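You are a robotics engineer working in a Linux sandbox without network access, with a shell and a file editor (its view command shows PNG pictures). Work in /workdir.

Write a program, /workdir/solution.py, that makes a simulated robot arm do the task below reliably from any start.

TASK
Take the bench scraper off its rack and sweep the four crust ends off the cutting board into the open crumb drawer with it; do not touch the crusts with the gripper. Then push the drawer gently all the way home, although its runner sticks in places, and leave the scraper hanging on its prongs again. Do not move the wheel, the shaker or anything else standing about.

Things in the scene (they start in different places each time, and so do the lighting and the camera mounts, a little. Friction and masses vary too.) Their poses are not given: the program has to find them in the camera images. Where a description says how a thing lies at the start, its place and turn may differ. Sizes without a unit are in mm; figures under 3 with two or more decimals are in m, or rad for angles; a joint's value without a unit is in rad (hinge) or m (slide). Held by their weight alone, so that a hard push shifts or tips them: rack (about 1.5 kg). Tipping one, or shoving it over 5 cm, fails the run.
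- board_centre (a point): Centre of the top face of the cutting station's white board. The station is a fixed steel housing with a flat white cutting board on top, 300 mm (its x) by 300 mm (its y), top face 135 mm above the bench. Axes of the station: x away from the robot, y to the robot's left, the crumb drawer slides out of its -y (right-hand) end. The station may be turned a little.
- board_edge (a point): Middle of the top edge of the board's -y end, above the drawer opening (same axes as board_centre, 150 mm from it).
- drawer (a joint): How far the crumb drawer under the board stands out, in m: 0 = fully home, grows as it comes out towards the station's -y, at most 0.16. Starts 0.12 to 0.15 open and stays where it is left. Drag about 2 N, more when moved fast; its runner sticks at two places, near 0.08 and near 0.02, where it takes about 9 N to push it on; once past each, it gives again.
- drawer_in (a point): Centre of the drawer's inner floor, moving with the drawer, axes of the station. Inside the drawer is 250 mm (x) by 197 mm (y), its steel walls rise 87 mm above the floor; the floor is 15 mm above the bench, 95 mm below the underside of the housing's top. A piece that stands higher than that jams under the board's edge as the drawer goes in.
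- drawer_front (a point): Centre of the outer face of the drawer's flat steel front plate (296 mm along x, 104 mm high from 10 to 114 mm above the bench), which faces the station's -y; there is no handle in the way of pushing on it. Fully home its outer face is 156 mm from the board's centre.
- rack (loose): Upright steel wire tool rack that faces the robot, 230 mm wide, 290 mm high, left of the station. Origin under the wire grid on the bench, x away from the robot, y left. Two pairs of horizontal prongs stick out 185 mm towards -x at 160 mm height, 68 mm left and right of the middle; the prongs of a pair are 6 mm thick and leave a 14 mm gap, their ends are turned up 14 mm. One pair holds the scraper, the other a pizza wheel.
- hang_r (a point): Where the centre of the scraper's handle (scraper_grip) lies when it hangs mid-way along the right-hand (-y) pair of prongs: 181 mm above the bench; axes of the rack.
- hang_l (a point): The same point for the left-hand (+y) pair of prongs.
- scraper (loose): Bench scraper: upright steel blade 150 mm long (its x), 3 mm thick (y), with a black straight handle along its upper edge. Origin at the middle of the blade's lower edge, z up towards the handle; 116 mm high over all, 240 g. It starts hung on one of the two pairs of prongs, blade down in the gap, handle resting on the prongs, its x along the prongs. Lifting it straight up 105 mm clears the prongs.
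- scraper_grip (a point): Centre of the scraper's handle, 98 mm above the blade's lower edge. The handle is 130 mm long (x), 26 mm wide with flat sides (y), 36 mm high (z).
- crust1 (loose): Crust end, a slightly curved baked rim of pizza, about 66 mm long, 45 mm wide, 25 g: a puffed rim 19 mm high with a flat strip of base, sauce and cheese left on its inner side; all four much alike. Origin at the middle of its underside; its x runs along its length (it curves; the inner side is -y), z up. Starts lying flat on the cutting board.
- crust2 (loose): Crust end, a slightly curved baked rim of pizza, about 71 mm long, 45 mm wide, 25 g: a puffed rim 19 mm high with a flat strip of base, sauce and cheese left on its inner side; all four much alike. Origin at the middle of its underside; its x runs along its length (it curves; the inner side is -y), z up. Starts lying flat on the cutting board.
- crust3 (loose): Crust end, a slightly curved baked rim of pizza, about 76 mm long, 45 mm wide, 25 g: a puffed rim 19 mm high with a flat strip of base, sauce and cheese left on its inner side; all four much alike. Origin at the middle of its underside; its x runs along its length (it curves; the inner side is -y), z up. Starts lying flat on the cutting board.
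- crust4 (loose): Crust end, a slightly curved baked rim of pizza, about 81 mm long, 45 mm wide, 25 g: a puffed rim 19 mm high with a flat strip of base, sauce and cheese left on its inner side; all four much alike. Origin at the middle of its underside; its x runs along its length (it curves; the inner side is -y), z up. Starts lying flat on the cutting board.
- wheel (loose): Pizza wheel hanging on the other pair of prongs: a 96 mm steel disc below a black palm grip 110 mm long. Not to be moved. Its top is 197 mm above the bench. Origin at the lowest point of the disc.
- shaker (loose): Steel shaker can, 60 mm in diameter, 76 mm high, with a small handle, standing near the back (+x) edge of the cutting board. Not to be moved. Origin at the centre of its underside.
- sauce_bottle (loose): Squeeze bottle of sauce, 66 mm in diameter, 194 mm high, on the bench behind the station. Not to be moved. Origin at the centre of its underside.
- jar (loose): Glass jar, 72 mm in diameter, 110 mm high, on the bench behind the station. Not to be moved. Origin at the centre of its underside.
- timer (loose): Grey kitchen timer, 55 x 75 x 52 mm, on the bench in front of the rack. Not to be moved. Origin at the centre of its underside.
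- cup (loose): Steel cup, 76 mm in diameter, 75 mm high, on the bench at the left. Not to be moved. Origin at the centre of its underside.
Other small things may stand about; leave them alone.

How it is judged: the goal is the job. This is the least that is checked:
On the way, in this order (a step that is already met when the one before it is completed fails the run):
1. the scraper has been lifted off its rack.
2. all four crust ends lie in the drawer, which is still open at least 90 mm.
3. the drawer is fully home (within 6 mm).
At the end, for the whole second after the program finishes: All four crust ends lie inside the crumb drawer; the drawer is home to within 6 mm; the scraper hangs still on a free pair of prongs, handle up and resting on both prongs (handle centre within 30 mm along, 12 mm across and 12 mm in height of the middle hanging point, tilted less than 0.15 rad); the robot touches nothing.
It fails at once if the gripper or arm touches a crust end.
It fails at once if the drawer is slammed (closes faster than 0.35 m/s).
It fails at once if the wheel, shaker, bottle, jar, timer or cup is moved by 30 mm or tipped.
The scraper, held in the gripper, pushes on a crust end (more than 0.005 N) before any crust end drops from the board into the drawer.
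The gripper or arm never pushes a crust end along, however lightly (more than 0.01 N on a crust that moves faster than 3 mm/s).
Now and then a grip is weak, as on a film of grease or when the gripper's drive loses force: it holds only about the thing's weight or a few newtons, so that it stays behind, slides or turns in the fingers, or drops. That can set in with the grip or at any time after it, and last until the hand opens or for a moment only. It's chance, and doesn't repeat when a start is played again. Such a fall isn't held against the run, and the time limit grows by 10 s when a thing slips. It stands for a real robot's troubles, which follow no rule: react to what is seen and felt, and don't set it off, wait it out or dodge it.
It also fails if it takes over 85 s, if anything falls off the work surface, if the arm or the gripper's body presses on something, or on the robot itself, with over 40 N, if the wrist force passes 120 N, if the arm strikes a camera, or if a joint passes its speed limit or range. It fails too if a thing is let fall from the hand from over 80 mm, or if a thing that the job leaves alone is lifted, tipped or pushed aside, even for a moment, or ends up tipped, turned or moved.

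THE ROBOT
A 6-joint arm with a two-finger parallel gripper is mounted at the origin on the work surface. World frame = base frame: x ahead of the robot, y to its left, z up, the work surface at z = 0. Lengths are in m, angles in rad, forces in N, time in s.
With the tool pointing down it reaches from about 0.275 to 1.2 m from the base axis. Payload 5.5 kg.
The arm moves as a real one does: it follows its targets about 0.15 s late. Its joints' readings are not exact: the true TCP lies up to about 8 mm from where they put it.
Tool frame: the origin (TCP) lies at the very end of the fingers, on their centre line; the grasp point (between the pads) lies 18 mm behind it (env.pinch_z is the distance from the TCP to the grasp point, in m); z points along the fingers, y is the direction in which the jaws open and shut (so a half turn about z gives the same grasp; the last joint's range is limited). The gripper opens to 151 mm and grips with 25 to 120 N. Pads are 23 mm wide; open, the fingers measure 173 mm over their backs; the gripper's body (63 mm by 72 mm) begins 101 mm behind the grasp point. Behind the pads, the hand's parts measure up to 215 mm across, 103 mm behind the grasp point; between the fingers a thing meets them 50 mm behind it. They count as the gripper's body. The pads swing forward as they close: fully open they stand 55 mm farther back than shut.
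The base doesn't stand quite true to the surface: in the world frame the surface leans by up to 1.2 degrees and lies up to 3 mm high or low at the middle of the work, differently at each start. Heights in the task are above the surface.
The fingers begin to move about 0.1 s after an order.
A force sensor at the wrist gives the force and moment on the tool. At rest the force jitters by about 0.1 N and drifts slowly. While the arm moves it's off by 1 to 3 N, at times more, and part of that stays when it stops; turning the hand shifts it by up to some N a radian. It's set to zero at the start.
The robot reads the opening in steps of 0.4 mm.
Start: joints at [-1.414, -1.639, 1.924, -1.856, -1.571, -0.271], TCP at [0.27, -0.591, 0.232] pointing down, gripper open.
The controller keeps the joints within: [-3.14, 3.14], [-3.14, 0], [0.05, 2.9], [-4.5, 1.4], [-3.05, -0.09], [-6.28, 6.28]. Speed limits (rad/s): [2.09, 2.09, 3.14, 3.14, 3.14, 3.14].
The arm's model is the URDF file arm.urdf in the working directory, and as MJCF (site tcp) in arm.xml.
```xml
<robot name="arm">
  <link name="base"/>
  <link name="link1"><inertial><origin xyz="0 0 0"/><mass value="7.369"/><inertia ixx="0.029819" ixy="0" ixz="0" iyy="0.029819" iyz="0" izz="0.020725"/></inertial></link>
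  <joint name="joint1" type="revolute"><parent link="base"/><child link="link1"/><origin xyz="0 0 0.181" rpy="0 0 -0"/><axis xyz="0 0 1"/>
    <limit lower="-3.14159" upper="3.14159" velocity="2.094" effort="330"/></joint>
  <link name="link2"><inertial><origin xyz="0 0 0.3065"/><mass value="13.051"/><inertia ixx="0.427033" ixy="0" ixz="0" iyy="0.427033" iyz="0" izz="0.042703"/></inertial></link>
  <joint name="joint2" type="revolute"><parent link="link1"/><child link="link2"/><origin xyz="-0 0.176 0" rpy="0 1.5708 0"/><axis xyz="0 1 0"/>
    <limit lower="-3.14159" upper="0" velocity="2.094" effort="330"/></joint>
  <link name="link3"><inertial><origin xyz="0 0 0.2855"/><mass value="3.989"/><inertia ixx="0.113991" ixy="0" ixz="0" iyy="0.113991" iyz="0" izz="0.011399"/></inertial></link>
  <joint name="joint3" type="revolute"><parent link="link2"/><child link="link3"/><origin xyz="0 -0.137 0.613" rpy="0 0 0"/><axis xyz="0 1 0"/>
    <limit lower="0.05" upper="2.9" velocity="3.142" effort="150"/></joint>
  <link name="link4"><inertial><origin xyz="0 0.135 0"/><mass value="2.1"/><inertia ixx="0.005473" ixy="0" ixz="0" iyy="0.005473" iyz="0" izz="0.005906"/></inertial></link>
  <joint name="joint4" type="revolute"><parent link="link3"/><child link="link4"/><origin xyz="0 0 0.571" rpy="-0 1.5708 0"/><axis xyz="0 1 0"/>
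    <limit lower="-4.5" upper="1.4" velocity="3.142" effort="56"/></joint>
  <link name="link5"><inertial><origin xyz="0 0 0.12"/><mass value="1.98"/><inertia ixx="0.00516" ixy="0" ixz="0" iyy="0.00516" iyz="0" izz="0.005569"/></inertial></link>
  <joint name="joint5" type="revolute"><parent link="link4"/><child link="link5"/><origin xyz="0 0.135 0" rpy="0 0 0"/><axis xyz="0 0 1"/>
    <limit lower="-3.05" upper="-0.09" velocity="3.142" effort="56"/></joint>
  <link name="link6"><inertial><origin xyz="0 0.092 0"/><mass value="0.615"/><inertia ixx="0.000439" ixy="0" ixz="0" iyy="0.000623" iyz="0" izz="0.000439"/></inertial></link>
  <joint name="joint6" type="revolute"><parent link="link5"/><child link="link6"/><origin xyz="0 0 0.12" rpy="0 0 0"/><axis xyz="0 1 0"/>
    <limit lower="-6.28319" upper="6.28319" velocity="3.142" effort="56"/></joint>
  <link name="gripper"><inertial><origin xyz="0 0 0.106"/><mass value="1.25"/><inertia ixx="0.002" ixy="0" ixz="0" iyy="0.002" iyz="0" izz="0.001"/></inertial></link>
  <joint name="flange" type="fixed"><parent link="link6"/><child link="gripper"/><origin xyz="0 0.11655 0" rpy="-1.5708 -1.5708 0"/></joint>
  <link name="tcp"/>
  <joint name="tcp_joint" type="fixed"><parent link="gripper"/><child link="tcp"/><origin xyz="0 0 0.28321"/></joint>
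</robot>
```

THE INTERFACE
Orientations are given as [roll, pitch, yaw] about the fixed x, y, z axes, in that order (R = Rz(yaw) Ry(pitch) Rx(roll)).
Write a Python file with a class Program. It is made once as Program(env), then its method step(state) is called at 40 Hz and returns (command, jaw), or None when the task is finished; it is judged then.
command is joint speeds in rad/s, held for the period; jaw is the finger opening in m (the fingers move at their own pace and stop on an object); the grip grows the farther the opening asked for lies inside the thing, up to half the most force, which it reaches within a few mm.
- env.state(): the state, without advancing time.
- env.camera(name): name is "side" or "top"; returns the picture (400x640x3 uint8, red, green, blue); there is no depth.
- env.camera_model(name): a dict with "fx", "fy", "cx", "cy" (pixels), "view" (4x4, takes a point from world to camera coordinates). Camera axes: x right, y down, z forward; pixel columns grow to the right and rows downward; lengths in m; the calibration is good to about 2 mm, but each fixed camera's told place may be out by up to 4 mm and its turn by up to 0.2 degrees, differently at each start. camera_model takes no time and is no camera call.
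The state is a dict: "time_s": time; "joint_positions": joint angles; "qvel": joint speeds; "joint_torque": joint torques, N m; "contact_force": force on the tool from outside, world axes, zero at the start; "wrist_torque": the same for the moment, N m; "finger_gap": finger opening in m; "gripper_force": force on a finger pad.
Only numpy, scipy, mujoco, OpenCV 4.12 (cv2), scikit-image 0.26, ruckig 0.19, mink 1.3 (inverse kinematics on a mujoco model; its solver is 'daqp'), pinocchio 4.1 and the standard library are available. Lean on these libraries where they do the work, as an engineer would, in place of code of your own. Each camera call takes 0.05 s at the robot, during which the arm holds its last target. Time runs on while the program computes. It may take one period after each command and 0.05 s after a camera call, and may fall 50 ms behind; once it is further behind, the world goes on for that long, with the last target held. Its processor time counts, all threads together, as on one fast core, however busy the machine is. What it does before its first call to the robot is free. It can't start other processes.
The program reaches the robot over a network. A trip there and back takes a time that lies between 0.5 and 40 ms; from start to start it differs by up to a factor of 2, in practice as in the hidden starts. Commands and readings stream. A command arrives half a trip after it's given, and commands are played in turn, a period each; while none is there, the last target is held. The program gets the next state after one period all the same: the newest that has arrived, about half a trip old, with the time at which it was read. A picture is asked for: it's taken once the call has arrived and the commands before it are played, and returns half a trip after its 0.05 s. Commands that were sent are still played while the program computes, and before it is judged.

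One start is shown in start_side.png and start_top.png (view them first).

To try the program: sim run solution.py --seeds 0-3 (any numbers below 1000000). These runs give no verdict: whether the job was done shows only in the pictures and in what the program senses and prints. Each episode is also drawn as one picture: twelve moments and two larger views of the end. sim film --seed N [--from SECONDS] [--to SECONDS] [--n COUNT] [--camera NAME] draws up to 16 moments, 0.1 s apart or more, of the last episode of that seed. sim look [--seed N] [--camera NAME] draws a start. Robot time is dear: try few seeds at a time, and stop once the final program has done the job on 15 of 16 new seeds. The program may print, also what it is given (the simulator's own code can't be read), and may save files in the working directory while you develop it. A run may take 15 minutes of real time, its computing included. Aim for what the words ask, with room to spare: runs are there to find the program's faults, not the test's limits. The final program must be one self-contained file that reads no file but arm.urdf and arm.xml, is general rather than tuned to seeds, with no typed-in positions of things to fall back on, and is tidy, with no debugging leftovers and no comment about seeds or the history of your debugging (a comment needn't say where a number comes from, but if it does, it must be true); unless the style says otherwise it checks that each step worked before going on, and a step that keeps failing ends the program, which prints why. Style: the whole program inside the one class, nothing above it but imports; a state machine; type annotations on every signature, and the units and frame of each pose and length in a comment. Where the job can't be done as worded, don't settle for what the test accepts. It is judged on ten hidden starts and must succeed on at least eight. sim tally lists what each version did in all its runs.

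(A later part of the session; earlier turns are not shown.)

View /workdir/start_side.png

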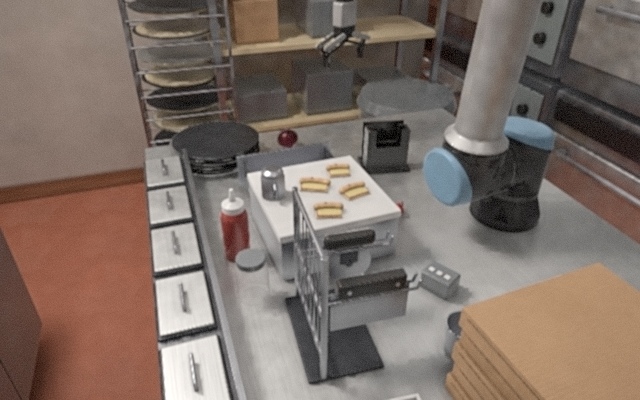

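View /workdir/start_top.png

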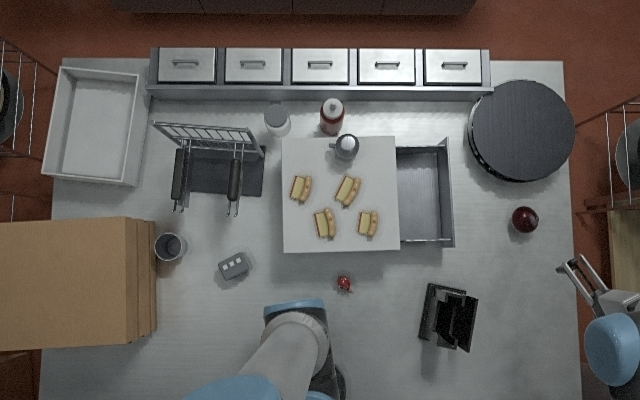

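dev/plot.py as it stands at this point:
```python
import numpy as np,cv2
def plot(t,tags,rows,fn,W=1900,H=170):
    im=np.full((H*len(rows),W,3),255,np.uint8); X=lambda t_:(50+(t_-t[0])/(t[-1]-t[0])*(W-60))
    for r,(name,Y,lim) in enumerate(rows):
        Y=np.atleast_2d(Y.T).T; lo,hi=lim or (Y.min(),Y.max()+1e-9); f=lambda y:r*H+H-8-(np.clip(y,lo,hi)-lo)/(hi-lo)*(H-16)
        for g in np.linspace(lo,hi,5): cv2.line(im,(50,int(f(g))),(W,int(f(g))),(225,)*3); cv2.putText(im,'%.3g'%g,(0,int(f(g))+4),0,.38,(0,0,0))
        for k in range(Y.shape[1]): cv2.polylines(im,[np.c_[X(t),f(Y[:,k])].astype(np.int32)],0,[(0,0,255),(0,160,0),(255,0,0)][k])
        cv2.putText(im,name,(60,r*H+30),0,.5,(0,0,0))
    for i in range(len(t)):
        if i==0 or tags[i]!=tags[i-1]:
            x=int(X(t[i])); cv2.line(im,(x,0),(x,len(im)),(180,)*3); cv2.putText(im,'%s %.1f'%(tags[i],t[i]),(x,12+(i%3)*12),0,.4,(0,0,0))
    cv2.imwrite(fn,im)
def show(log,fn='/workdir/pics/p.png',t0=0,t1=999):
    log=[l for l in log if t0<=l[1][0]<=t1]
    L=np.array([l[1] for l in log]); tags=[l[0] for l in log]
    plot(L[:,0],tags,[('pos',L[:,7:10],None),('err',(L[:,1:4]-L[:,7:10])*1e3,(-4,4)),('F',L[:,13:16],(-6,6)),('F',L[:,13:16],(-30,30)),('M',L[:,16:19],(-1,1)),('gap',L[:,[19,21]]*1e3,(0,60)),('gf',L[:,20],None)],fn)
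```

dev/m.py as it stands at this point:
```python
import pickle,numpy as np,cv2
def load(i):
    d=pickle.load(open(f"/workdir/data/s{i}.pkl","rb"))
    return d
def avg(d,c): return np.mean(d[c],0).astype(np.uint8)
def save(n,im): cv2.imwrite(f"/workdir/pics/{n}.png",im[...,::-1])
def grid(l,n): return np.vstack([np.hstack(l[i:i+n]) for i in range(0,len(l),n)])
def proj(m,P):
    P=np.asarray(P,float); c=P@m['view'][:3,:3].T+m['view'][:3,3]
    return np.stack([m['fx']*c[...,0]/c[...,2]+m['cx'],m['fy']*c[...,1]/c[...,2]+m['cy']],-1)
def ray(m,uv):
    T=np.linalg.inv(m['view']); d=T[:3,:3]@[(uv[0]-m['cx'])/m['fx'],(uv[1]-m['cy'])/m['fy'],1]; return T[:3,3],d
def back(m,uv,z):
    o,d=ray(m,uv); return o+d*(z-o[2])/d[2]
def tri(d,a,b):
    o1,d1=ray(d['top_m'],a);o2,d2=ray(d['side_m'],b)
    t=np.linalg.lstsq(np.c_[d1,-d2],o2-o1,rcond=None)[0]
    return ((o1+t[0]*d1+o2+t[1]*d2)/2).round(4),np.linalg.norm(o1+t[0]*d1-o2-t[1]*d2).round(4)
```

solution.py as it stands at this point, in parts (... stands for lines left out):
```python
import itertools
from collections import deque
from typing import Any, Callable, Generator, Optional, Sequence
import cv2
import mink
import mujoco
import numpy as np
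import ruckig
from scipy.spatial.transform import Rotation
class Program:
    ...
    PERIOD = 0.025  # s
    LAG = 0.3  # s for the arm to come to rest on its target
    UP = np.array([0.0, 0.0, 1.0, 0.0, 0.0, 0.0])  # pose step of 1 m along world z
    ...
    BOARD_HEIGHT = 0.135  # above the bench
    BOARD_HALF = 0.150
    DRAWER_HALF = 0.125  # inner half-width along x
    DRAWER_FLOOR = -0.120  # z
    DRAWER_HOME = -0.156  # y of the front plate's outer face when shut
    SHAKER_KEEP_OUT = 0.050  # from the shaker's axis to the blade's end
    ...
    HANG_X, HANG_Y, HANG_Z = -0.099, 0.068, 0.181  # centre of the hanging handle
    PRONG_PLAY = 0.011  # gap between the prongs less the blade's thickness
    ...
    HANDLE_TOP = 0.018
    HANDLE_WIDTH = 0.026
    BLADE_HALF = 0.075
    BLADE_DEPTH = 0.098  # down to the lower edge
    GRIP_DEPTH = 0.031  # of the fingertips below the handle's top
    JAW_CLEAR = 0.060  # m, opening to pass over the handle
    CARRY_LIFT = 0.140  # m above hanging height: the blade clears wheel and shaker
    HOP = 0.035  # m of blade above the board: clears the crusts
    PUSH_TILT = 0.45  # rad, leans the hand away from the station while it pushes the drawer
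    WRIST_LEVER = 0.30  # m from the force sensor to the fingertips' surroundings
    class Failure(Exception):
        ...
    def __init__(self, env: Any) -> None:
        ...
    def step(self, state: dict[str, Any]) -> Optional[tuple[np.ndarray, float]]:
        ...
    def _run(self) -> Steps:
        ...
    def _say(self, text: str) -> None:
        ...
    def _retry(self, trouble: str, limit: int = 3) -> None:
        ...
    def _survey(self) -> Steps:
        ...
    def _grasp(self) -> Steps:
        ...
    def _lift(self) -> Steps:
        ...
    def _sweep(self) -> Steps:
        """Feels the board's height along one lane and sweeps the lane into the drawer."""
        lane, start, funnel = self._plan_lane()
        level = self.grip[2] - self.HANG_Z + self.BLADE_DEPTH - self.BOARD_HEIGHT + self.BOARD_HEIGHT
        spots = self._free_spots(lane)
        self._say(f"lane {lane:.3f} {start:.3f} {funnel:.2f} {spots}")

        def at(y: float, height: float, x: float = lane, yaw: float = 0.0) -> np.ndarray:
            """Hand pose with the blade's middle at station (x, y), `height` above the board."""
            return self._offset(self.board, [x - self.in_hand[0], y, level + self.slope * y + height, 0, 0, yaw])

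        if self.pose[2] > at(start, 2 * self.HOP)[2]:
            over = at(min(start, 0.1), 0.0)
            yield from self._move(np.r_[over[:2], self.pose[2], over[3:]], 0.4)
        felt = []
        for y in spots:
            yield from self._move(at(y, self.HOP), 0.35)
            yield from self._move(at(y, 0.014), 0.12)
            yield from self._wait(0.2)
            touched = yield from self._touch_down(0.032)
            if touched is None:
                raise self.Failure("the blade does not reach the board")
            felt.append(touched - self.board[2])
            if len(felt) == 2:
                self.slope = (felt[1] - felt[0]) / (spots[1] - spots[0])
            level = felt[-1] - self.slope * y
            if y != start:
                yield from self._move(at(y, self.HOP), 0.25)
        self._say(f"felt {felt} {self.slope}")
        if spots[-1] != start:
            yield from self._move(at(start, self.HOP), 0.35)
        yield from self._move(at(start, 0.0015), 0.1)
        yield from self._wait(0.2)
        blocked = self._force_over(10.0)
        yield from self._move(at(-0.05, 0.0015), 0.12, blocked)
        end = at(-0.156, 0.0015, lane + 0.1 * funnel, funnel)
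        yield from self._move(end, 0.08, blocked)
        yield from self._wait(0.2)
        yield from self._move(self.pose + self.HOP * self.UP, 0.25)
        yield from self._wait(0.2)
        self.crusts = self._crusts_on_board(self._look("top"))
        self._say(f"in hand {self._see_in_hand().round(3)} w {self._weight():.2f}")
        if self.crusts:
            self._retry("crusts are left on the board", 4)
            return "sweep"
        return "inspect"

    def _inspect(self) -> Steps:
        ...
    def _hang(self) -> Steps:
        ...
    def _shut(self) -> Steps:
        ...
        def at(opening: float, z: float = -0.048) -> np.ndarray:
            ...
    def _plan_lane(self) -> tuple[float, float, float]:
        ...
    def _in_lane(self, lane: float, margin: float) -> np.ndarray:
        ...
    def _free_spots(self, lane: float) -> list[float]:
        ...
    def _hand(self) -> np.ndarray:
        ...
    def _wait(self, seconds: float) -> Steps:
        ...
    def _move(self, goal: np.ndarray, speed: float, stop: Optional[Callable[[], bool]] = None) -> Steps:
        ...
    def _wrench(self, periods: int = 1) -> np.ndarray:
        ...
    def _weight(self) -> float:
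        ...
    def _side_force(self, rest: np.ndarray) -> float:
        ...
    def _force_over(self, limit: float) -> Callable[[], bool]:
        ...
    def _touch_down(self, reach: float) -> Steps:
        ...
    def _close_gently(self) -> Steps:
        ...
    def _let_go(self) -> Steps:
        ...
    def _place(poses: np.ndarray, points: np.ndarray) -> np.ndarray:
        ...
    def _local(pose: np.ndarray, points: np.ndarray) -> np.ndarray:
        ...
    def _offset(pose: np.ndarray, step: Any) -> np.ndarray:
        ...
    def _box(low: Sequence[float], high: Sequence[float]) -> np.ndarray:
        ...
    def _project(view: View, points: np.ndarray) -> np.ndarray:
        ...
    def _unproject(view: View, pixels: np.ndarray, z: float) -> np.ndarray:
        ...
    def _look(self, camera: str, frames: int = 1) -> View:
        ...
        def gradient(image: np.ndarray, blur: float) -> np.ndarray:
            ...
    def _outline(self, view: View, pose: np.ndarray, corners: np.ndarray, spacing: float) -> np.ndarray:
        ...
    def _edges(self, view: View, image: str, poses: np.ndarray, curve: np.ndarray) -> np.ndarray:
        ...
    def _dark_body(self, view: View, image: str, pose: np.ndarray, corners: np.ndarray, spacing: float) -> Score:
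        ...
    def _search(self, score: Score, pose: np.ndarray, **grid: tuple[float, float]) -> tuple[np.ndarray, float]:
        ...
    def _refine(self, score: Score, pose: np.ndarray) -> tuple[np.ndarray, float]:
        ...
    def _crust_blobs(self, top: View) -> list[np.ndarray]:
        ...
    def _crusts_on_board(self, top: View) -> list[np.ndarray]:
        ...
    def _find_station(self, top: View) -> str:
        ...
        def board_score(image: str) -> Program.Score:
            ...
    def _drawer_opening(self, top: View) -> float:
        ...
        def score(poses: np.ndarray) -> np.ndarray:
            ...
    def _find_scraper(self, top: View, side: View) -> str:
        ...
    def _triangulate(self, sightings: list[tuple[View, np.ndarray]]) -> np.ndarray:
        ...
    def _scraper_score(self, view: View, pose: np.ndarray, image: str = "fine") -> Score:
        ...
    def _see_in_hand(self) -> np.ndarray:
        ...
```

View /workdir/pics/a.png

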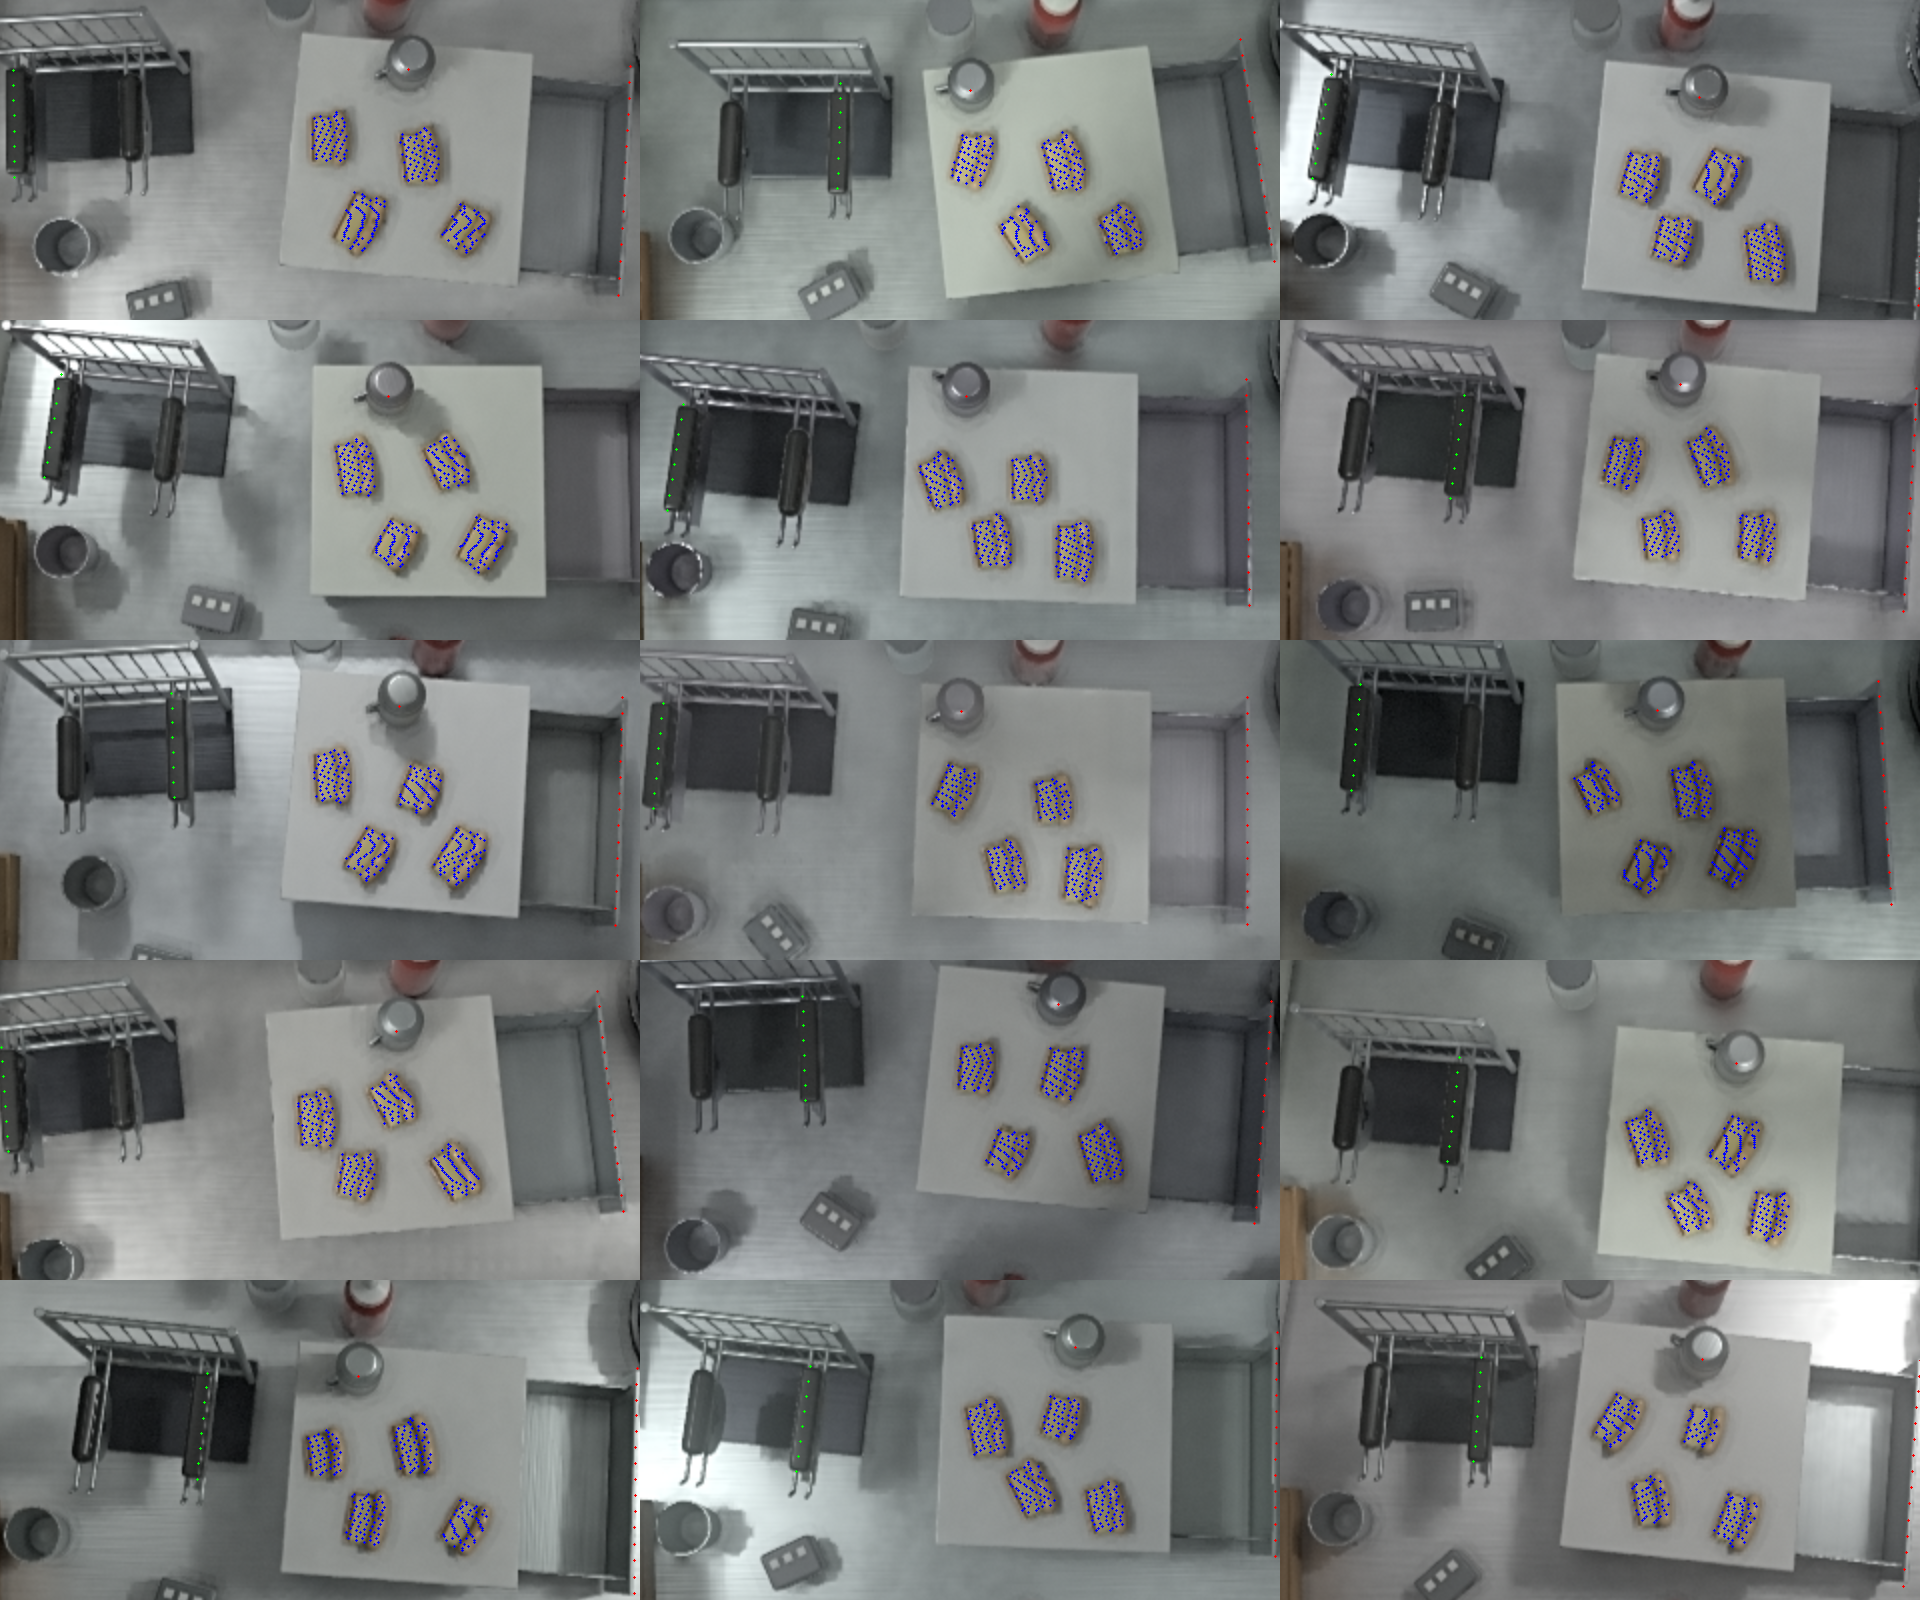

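```bash
cd /workdir; python - <<'E'
s=open('solution.py').read()
s=s.replace("level = self.grip[2] - self.HANG_Z + self.BLADE_DEPTH - self.BOARD_HEIGHT + self.BOARD_HEIGHT","level = (self.grip[2] - self.HANG_Z + self.BLADE_DEPTH + 0.085) / 2")
open('solution.py','w').write(s)
E
cat > dev/tail.py <<'E'

Base = Program
import pickle, time
class Program(Base):
    def __init__(self, env):
        self.log=[]; self.tag=''; self.im=[]; self.id=time.time_ns()
        super().__init__(env)
    def _say(self,t):
        if ' ' not in t: self.tag=t
        super()._say(t)
    def _look(self,c,frames=1):
        v=super()._look(c,frames); self.im.append((self.state['time_s'],c,self._hand(),(np.exp(v['log'])-8).round().clip(0,255).astype(np.uint8),self.env.camera_model(c))); return v
    def step(self,s):
        r=super().step(s)
        self.log.append((self.tag,np.r_[s['time_s'],self.pose,self._hand(),s['contact_force'],s['wrist_torque'],s['finger_gap'],s['gripper_force'],self.jaw]))
        if r is None:
            print('walls',np.round(getattr(self,'walls',0),4),'grip-hang',self._local(self.hang,self.grip[:3]).round(4),'log',self.id%1000000)
            pickle.dump((self.log,self.im,dict(board=self.board,hang=self.hang,grip=self.grip)),open(f"/workdir/data/run_{self.id%1000000}.pkl","wb"))
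        return r
E
cat > dev/go.sh <<'E'
cd /workdir; cat solution.py dev/tail.py $2 > dev/logged.py; sim run dev/logged.py --seeds $1 | sed 's/np.float64//g'
E
bash dev/go.sh 1-4
```

```text
seed 1: ran (48.16 s, 0.35 s of it while the program computed)
  peaks (forces smoothed over 0.04 s; joint_speed as a share of its limit): {'wrist_N': 25.36, 'joint_speed': 0.68}
  printed:
      0.0 s  survey
      3.0 s  grasp
      7.7 s  lift
     10.9 s  seen [-0.001  0.     0.005  0.03   0.736]
     10.9 s  sweep
     10.9 s  lane -0.112 0.090 0.16 [-0.134, (0.08987081400357765)]
     17.6 s  felt [(0.09161125344974241), (0.09159951920776122)] -5.2415237928293765e-05
     21.7 s  seen [-0.002  0.     0.004  0.01   0.567]
     21.7 s  in hand [-0.002  0.     0.004  0.     0.01   0.   ] w 1.73
     21.7 s  crusts are left on the board; trying again
     21.7 s  sweep
     21.7 s  lane -0.010 0.143 0.00 [-0.134]
     24.6 s  felt [(0.09002189187918891)] -5.2415237928293765e-05
     30.7 s  seen [-0.001  0.     0.005  0.03   0.624]
     30.7 s  in hand [-0.001  0.     0.005  0.     0.03   0.   ] w 1.75
     30.7 s  inspect
     33.1 s  seen [-0.001  0.     0.004  0.03   0.746]
     33.1 s  in hand [-0.001  0.     0.004  0.     0.03   0.   ] w 1.75
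     33.1 s  hang
     36.7 s  hang 0.0004064697051331667
     38.0 s  shut
     45.6 s  home -0.012120421960229472
     46.9 s  done
    walls [ 0.0008 -0.0102] grip-hang [-0.     -0.0058 -0.0107] log 652723
seed 2: ran (51.84 s, 0.42 s of it while the program computed)
  peaks (forces smoothed over 0.04 s; joint_speed as a share of its limit): {'wrist_N': 28.39, 'joint_speed': 0.71}
  printed:
      0.0 s  survey
      3.3 s  grasp
      7.6 s  lift
     10.8 s  seen [-0.002 -0.     0.001  0.     0.645]
     10.8 s  sweep
     10.8 s  lane -0.114 0.083 0.16 [-0.134, (0.08281115445710213)]
     18.4 s  felt [(0.08488814902854275), (0.08769487301186502)] 0.012945477783882199
     22.5 s  seen [ 0.003 -0.    -0.002  0.     0.67 ]
     22.5 s  in hand [ 0.003 -0.    -0.002  0.     0.     0.   ] w 3.47
     22.5 s  crusts are left on the board; trying again
     22.5 s  sweep
     22.5 s  lane -0.012 0.129 0.00 [-0.134, (0.12859468522066295)]
     28.6 s  felt [(0.08523306823556698), (0.08891544786793326)] 0.014023054690813391
     33.0 s  seen [ 0.003 -0.    -0.001 -0.01   0.659]
     33.0 s  in hand [ 0.003 -0.    -0.001  0.    -0.01   0.   ] w 3.31
     33.0 s  inspect
     36.0 s  seen [-0.002 -0.     0.001  0.001  0.663]
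     36.0 s  in hand [-0.002 -0.     0.001  0.     0.     0.   ] w 3.61
     36.0 s  hang
     39.6 s  hang 0.00034653223827507684
     40.9 s  shut
     49.2 s  home -0.006480868584336136
     50.5 s  done
    walls [ 0.001  -0.0098] grip-hang [-0.     -0.0057 -0.0051] log 620940
seed 3: ran (51.7 s, 0.4 s of it while the program computed)
  peaks (forces smoothed over 0.04 s; joint_speed as a share of its limit): {'wrist_N': 26.48, 'joint_speed': 0.71}
  printed:
      0.0 s  survey
      3.3 s  grasp
      8.0 s  lift
     11.3 s  seen [-0.003 -0.     0.006 -0.03   0.53 ]
     11.3 s  sweep
     11.3 s  lane -0.105 0.086 0.16 [-0.134, (0.08594107029188762)]
     19.1 s  felt [(0.0833997056485869), (0.08456817593209537)] 0.005312651620535329
     23.2 s  seen [-0.001  0.     0.007 -0.02   0.691]
     23.2 s  in hand [-0.001  0.     0.007  0.    -0.02   0.   ] w 2.33
     23.2 s  crusts are left on the board; trying again
     23.2 s  sweep
     23.2 s  lane -0.016 0.138 0.00 [-0.134]
     26.3 s  felt [(0.08542775187461255)] 0.005312651620535329
     32.5 s  seen [-0.001  0.     0.008 -0.01   0.727]
     32.5 s  in hand [-0.001  0.     0.008  0.    -0.01   0.   ] w 2.31
     32.5 s  inspect
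     35.4 s  seen [-0.003 -0.     0.006 -0.01   0.54 ]
     35.4 s  in hand [-0.003 -0.     0.006  0.    -0.01   0.   ] w 2.31
     35.4 s  hang
     39.0 s  hang 0.0004369636010240485
     40.3 s  shut
     49.0 s  home -0.0028228675735839925
     50.4 s  done
    walls [ 0.0033 -0.0075] grip-hang [ 0.     -0.0022 -0.0103] log 126132
seed 4: ran (48.73 s, 0.33 s of it while the program computed)
  peaks (forces smoothed over 0.04 s; joint_speed as a share of its limit): {'wrist_N': 27.12, 'joint_speed': 0.68}
  printed:
      0.0 s  survey
      3.0 s  grasp
      7.5 s  lift
     10.8 s  seen [ 0.009 -0.     0.004  0.01   0.668]
     10.8 s  sweep
     10.8 s  lane -0.112 0.084 0.16 [-0.134, (0.08438573240426717)]
     17.5 s  felt [(0.09439238417058615), (0.09336127666233052)] -0.004721496669694928
     21.6 s  seen [ 0.011 -0.    -0.001  0.02   0.561]
     21.6 s  in hand [ 0.011 -0.    -0.001  0.     0.02   0.   ] w 1.93
     21.6 s  crusts are left on the board; trying again
     21.6 s  sweep
     21.6 s  lane -0.008 0.139 0.00 [-0.134]
     24.4 s  felt [(0.09384143679733636)] -0.004721496669694928
     30.5 s  seen [ 0.012 -0.    -0.001  0.04   0.651]
     30.5 s  in hand [ 0.012 -0.    -0.001  0.     0.04   0.   ] w 2.41
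     30.5 s  inspect
     33.1 s  seen [ 0.009 -0.     0.004  0.041  0.705]
     33.1 s  in hand [ 0.009 -0.     0.004  0.     0.04   0.   ] w 2.34
     33.1 s  hang
     36.6 s  hang 0.0012087978457683557
     37.9 s  shut
     46.1 s  home -0.004153658710070007
     47.4 s  done
    walls [ 0.0033 -0.0074] grip-hang [ 0.     -0.0021 -0.0068] log 45055
seed 1 drawn, picture: /workdir/pics/film_21_1.png
seed 2 drawn, picture: /workdir/pics/film_21_2.png
seed 3 drawn, picture: /workdir/pics/film_21_3.png
seed 4 drawn, picture: /workdir/pics/film_21_4.png
4 run
```

View /workdir/pics/film_21_1.png

```bash
cd /workdir/dev; python -c "
from plot import *;from m import *
log,im,_=pickle.load(open('../data/run_652723.pkl','rb')); show(log)
l=[]
for r in (652723,620940,126132,45055):
  log,im,_=pickle.load(open(f'../data/run_{r}.pkl','rb')); l+=[i[3][100:300,240:560] for i in im if i[1]=='top'][:4]
save('a',cv2.resize(grid(l,4),None,fx=1.5,fy=1.5))
"; sim film --seed 1 --from 39 --to 47 --n 8 --camera top
```

View /workdir/pics/p.png

View /workdir/pics/a.png

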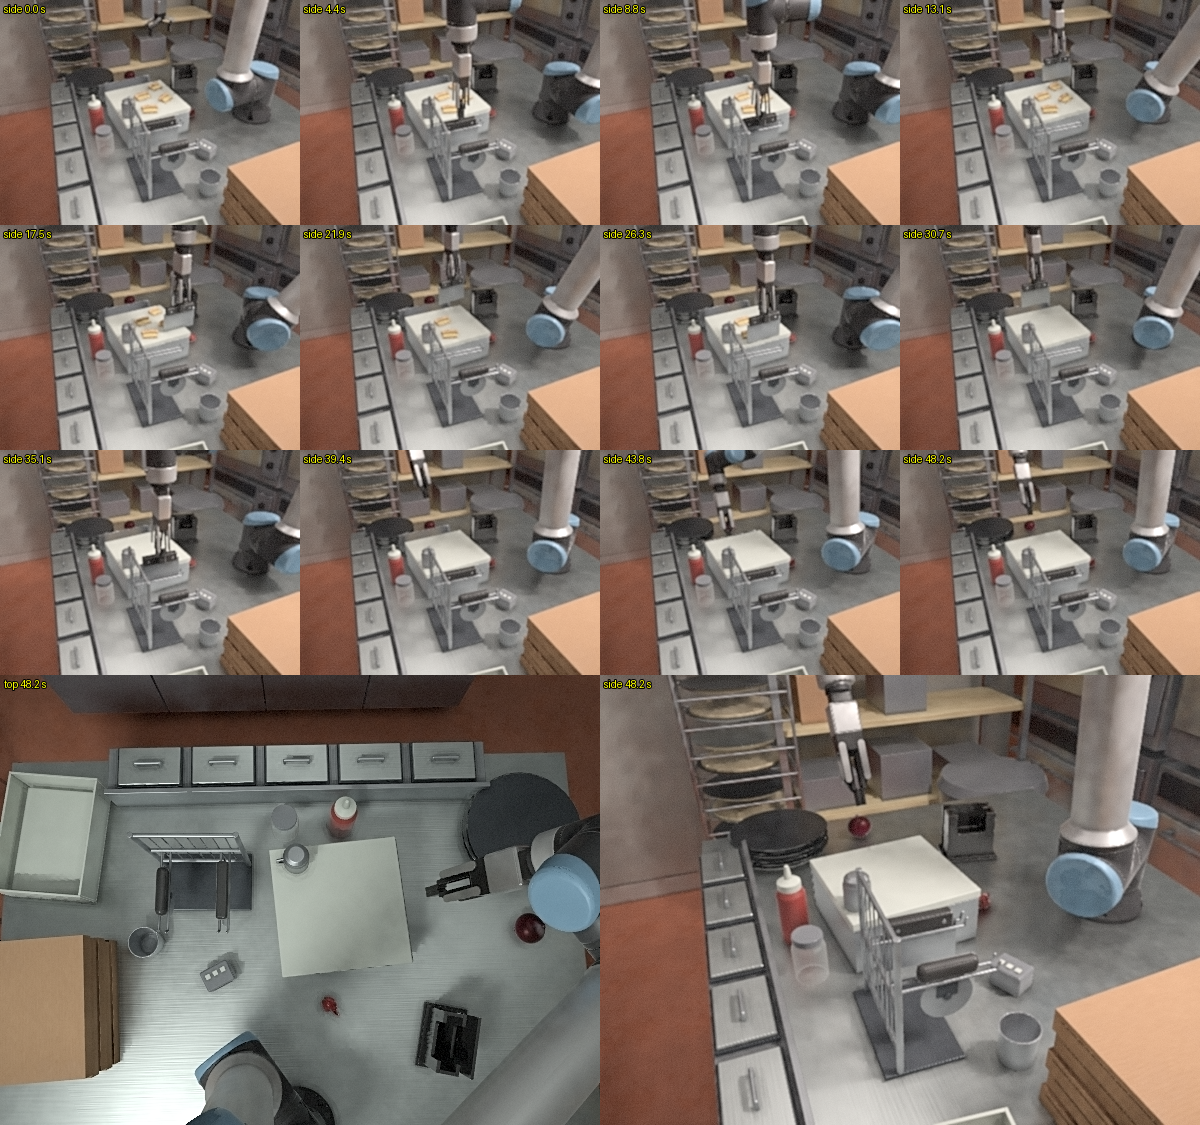

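```text
picture: /workdir/dev/pics/part_0_1.png
```

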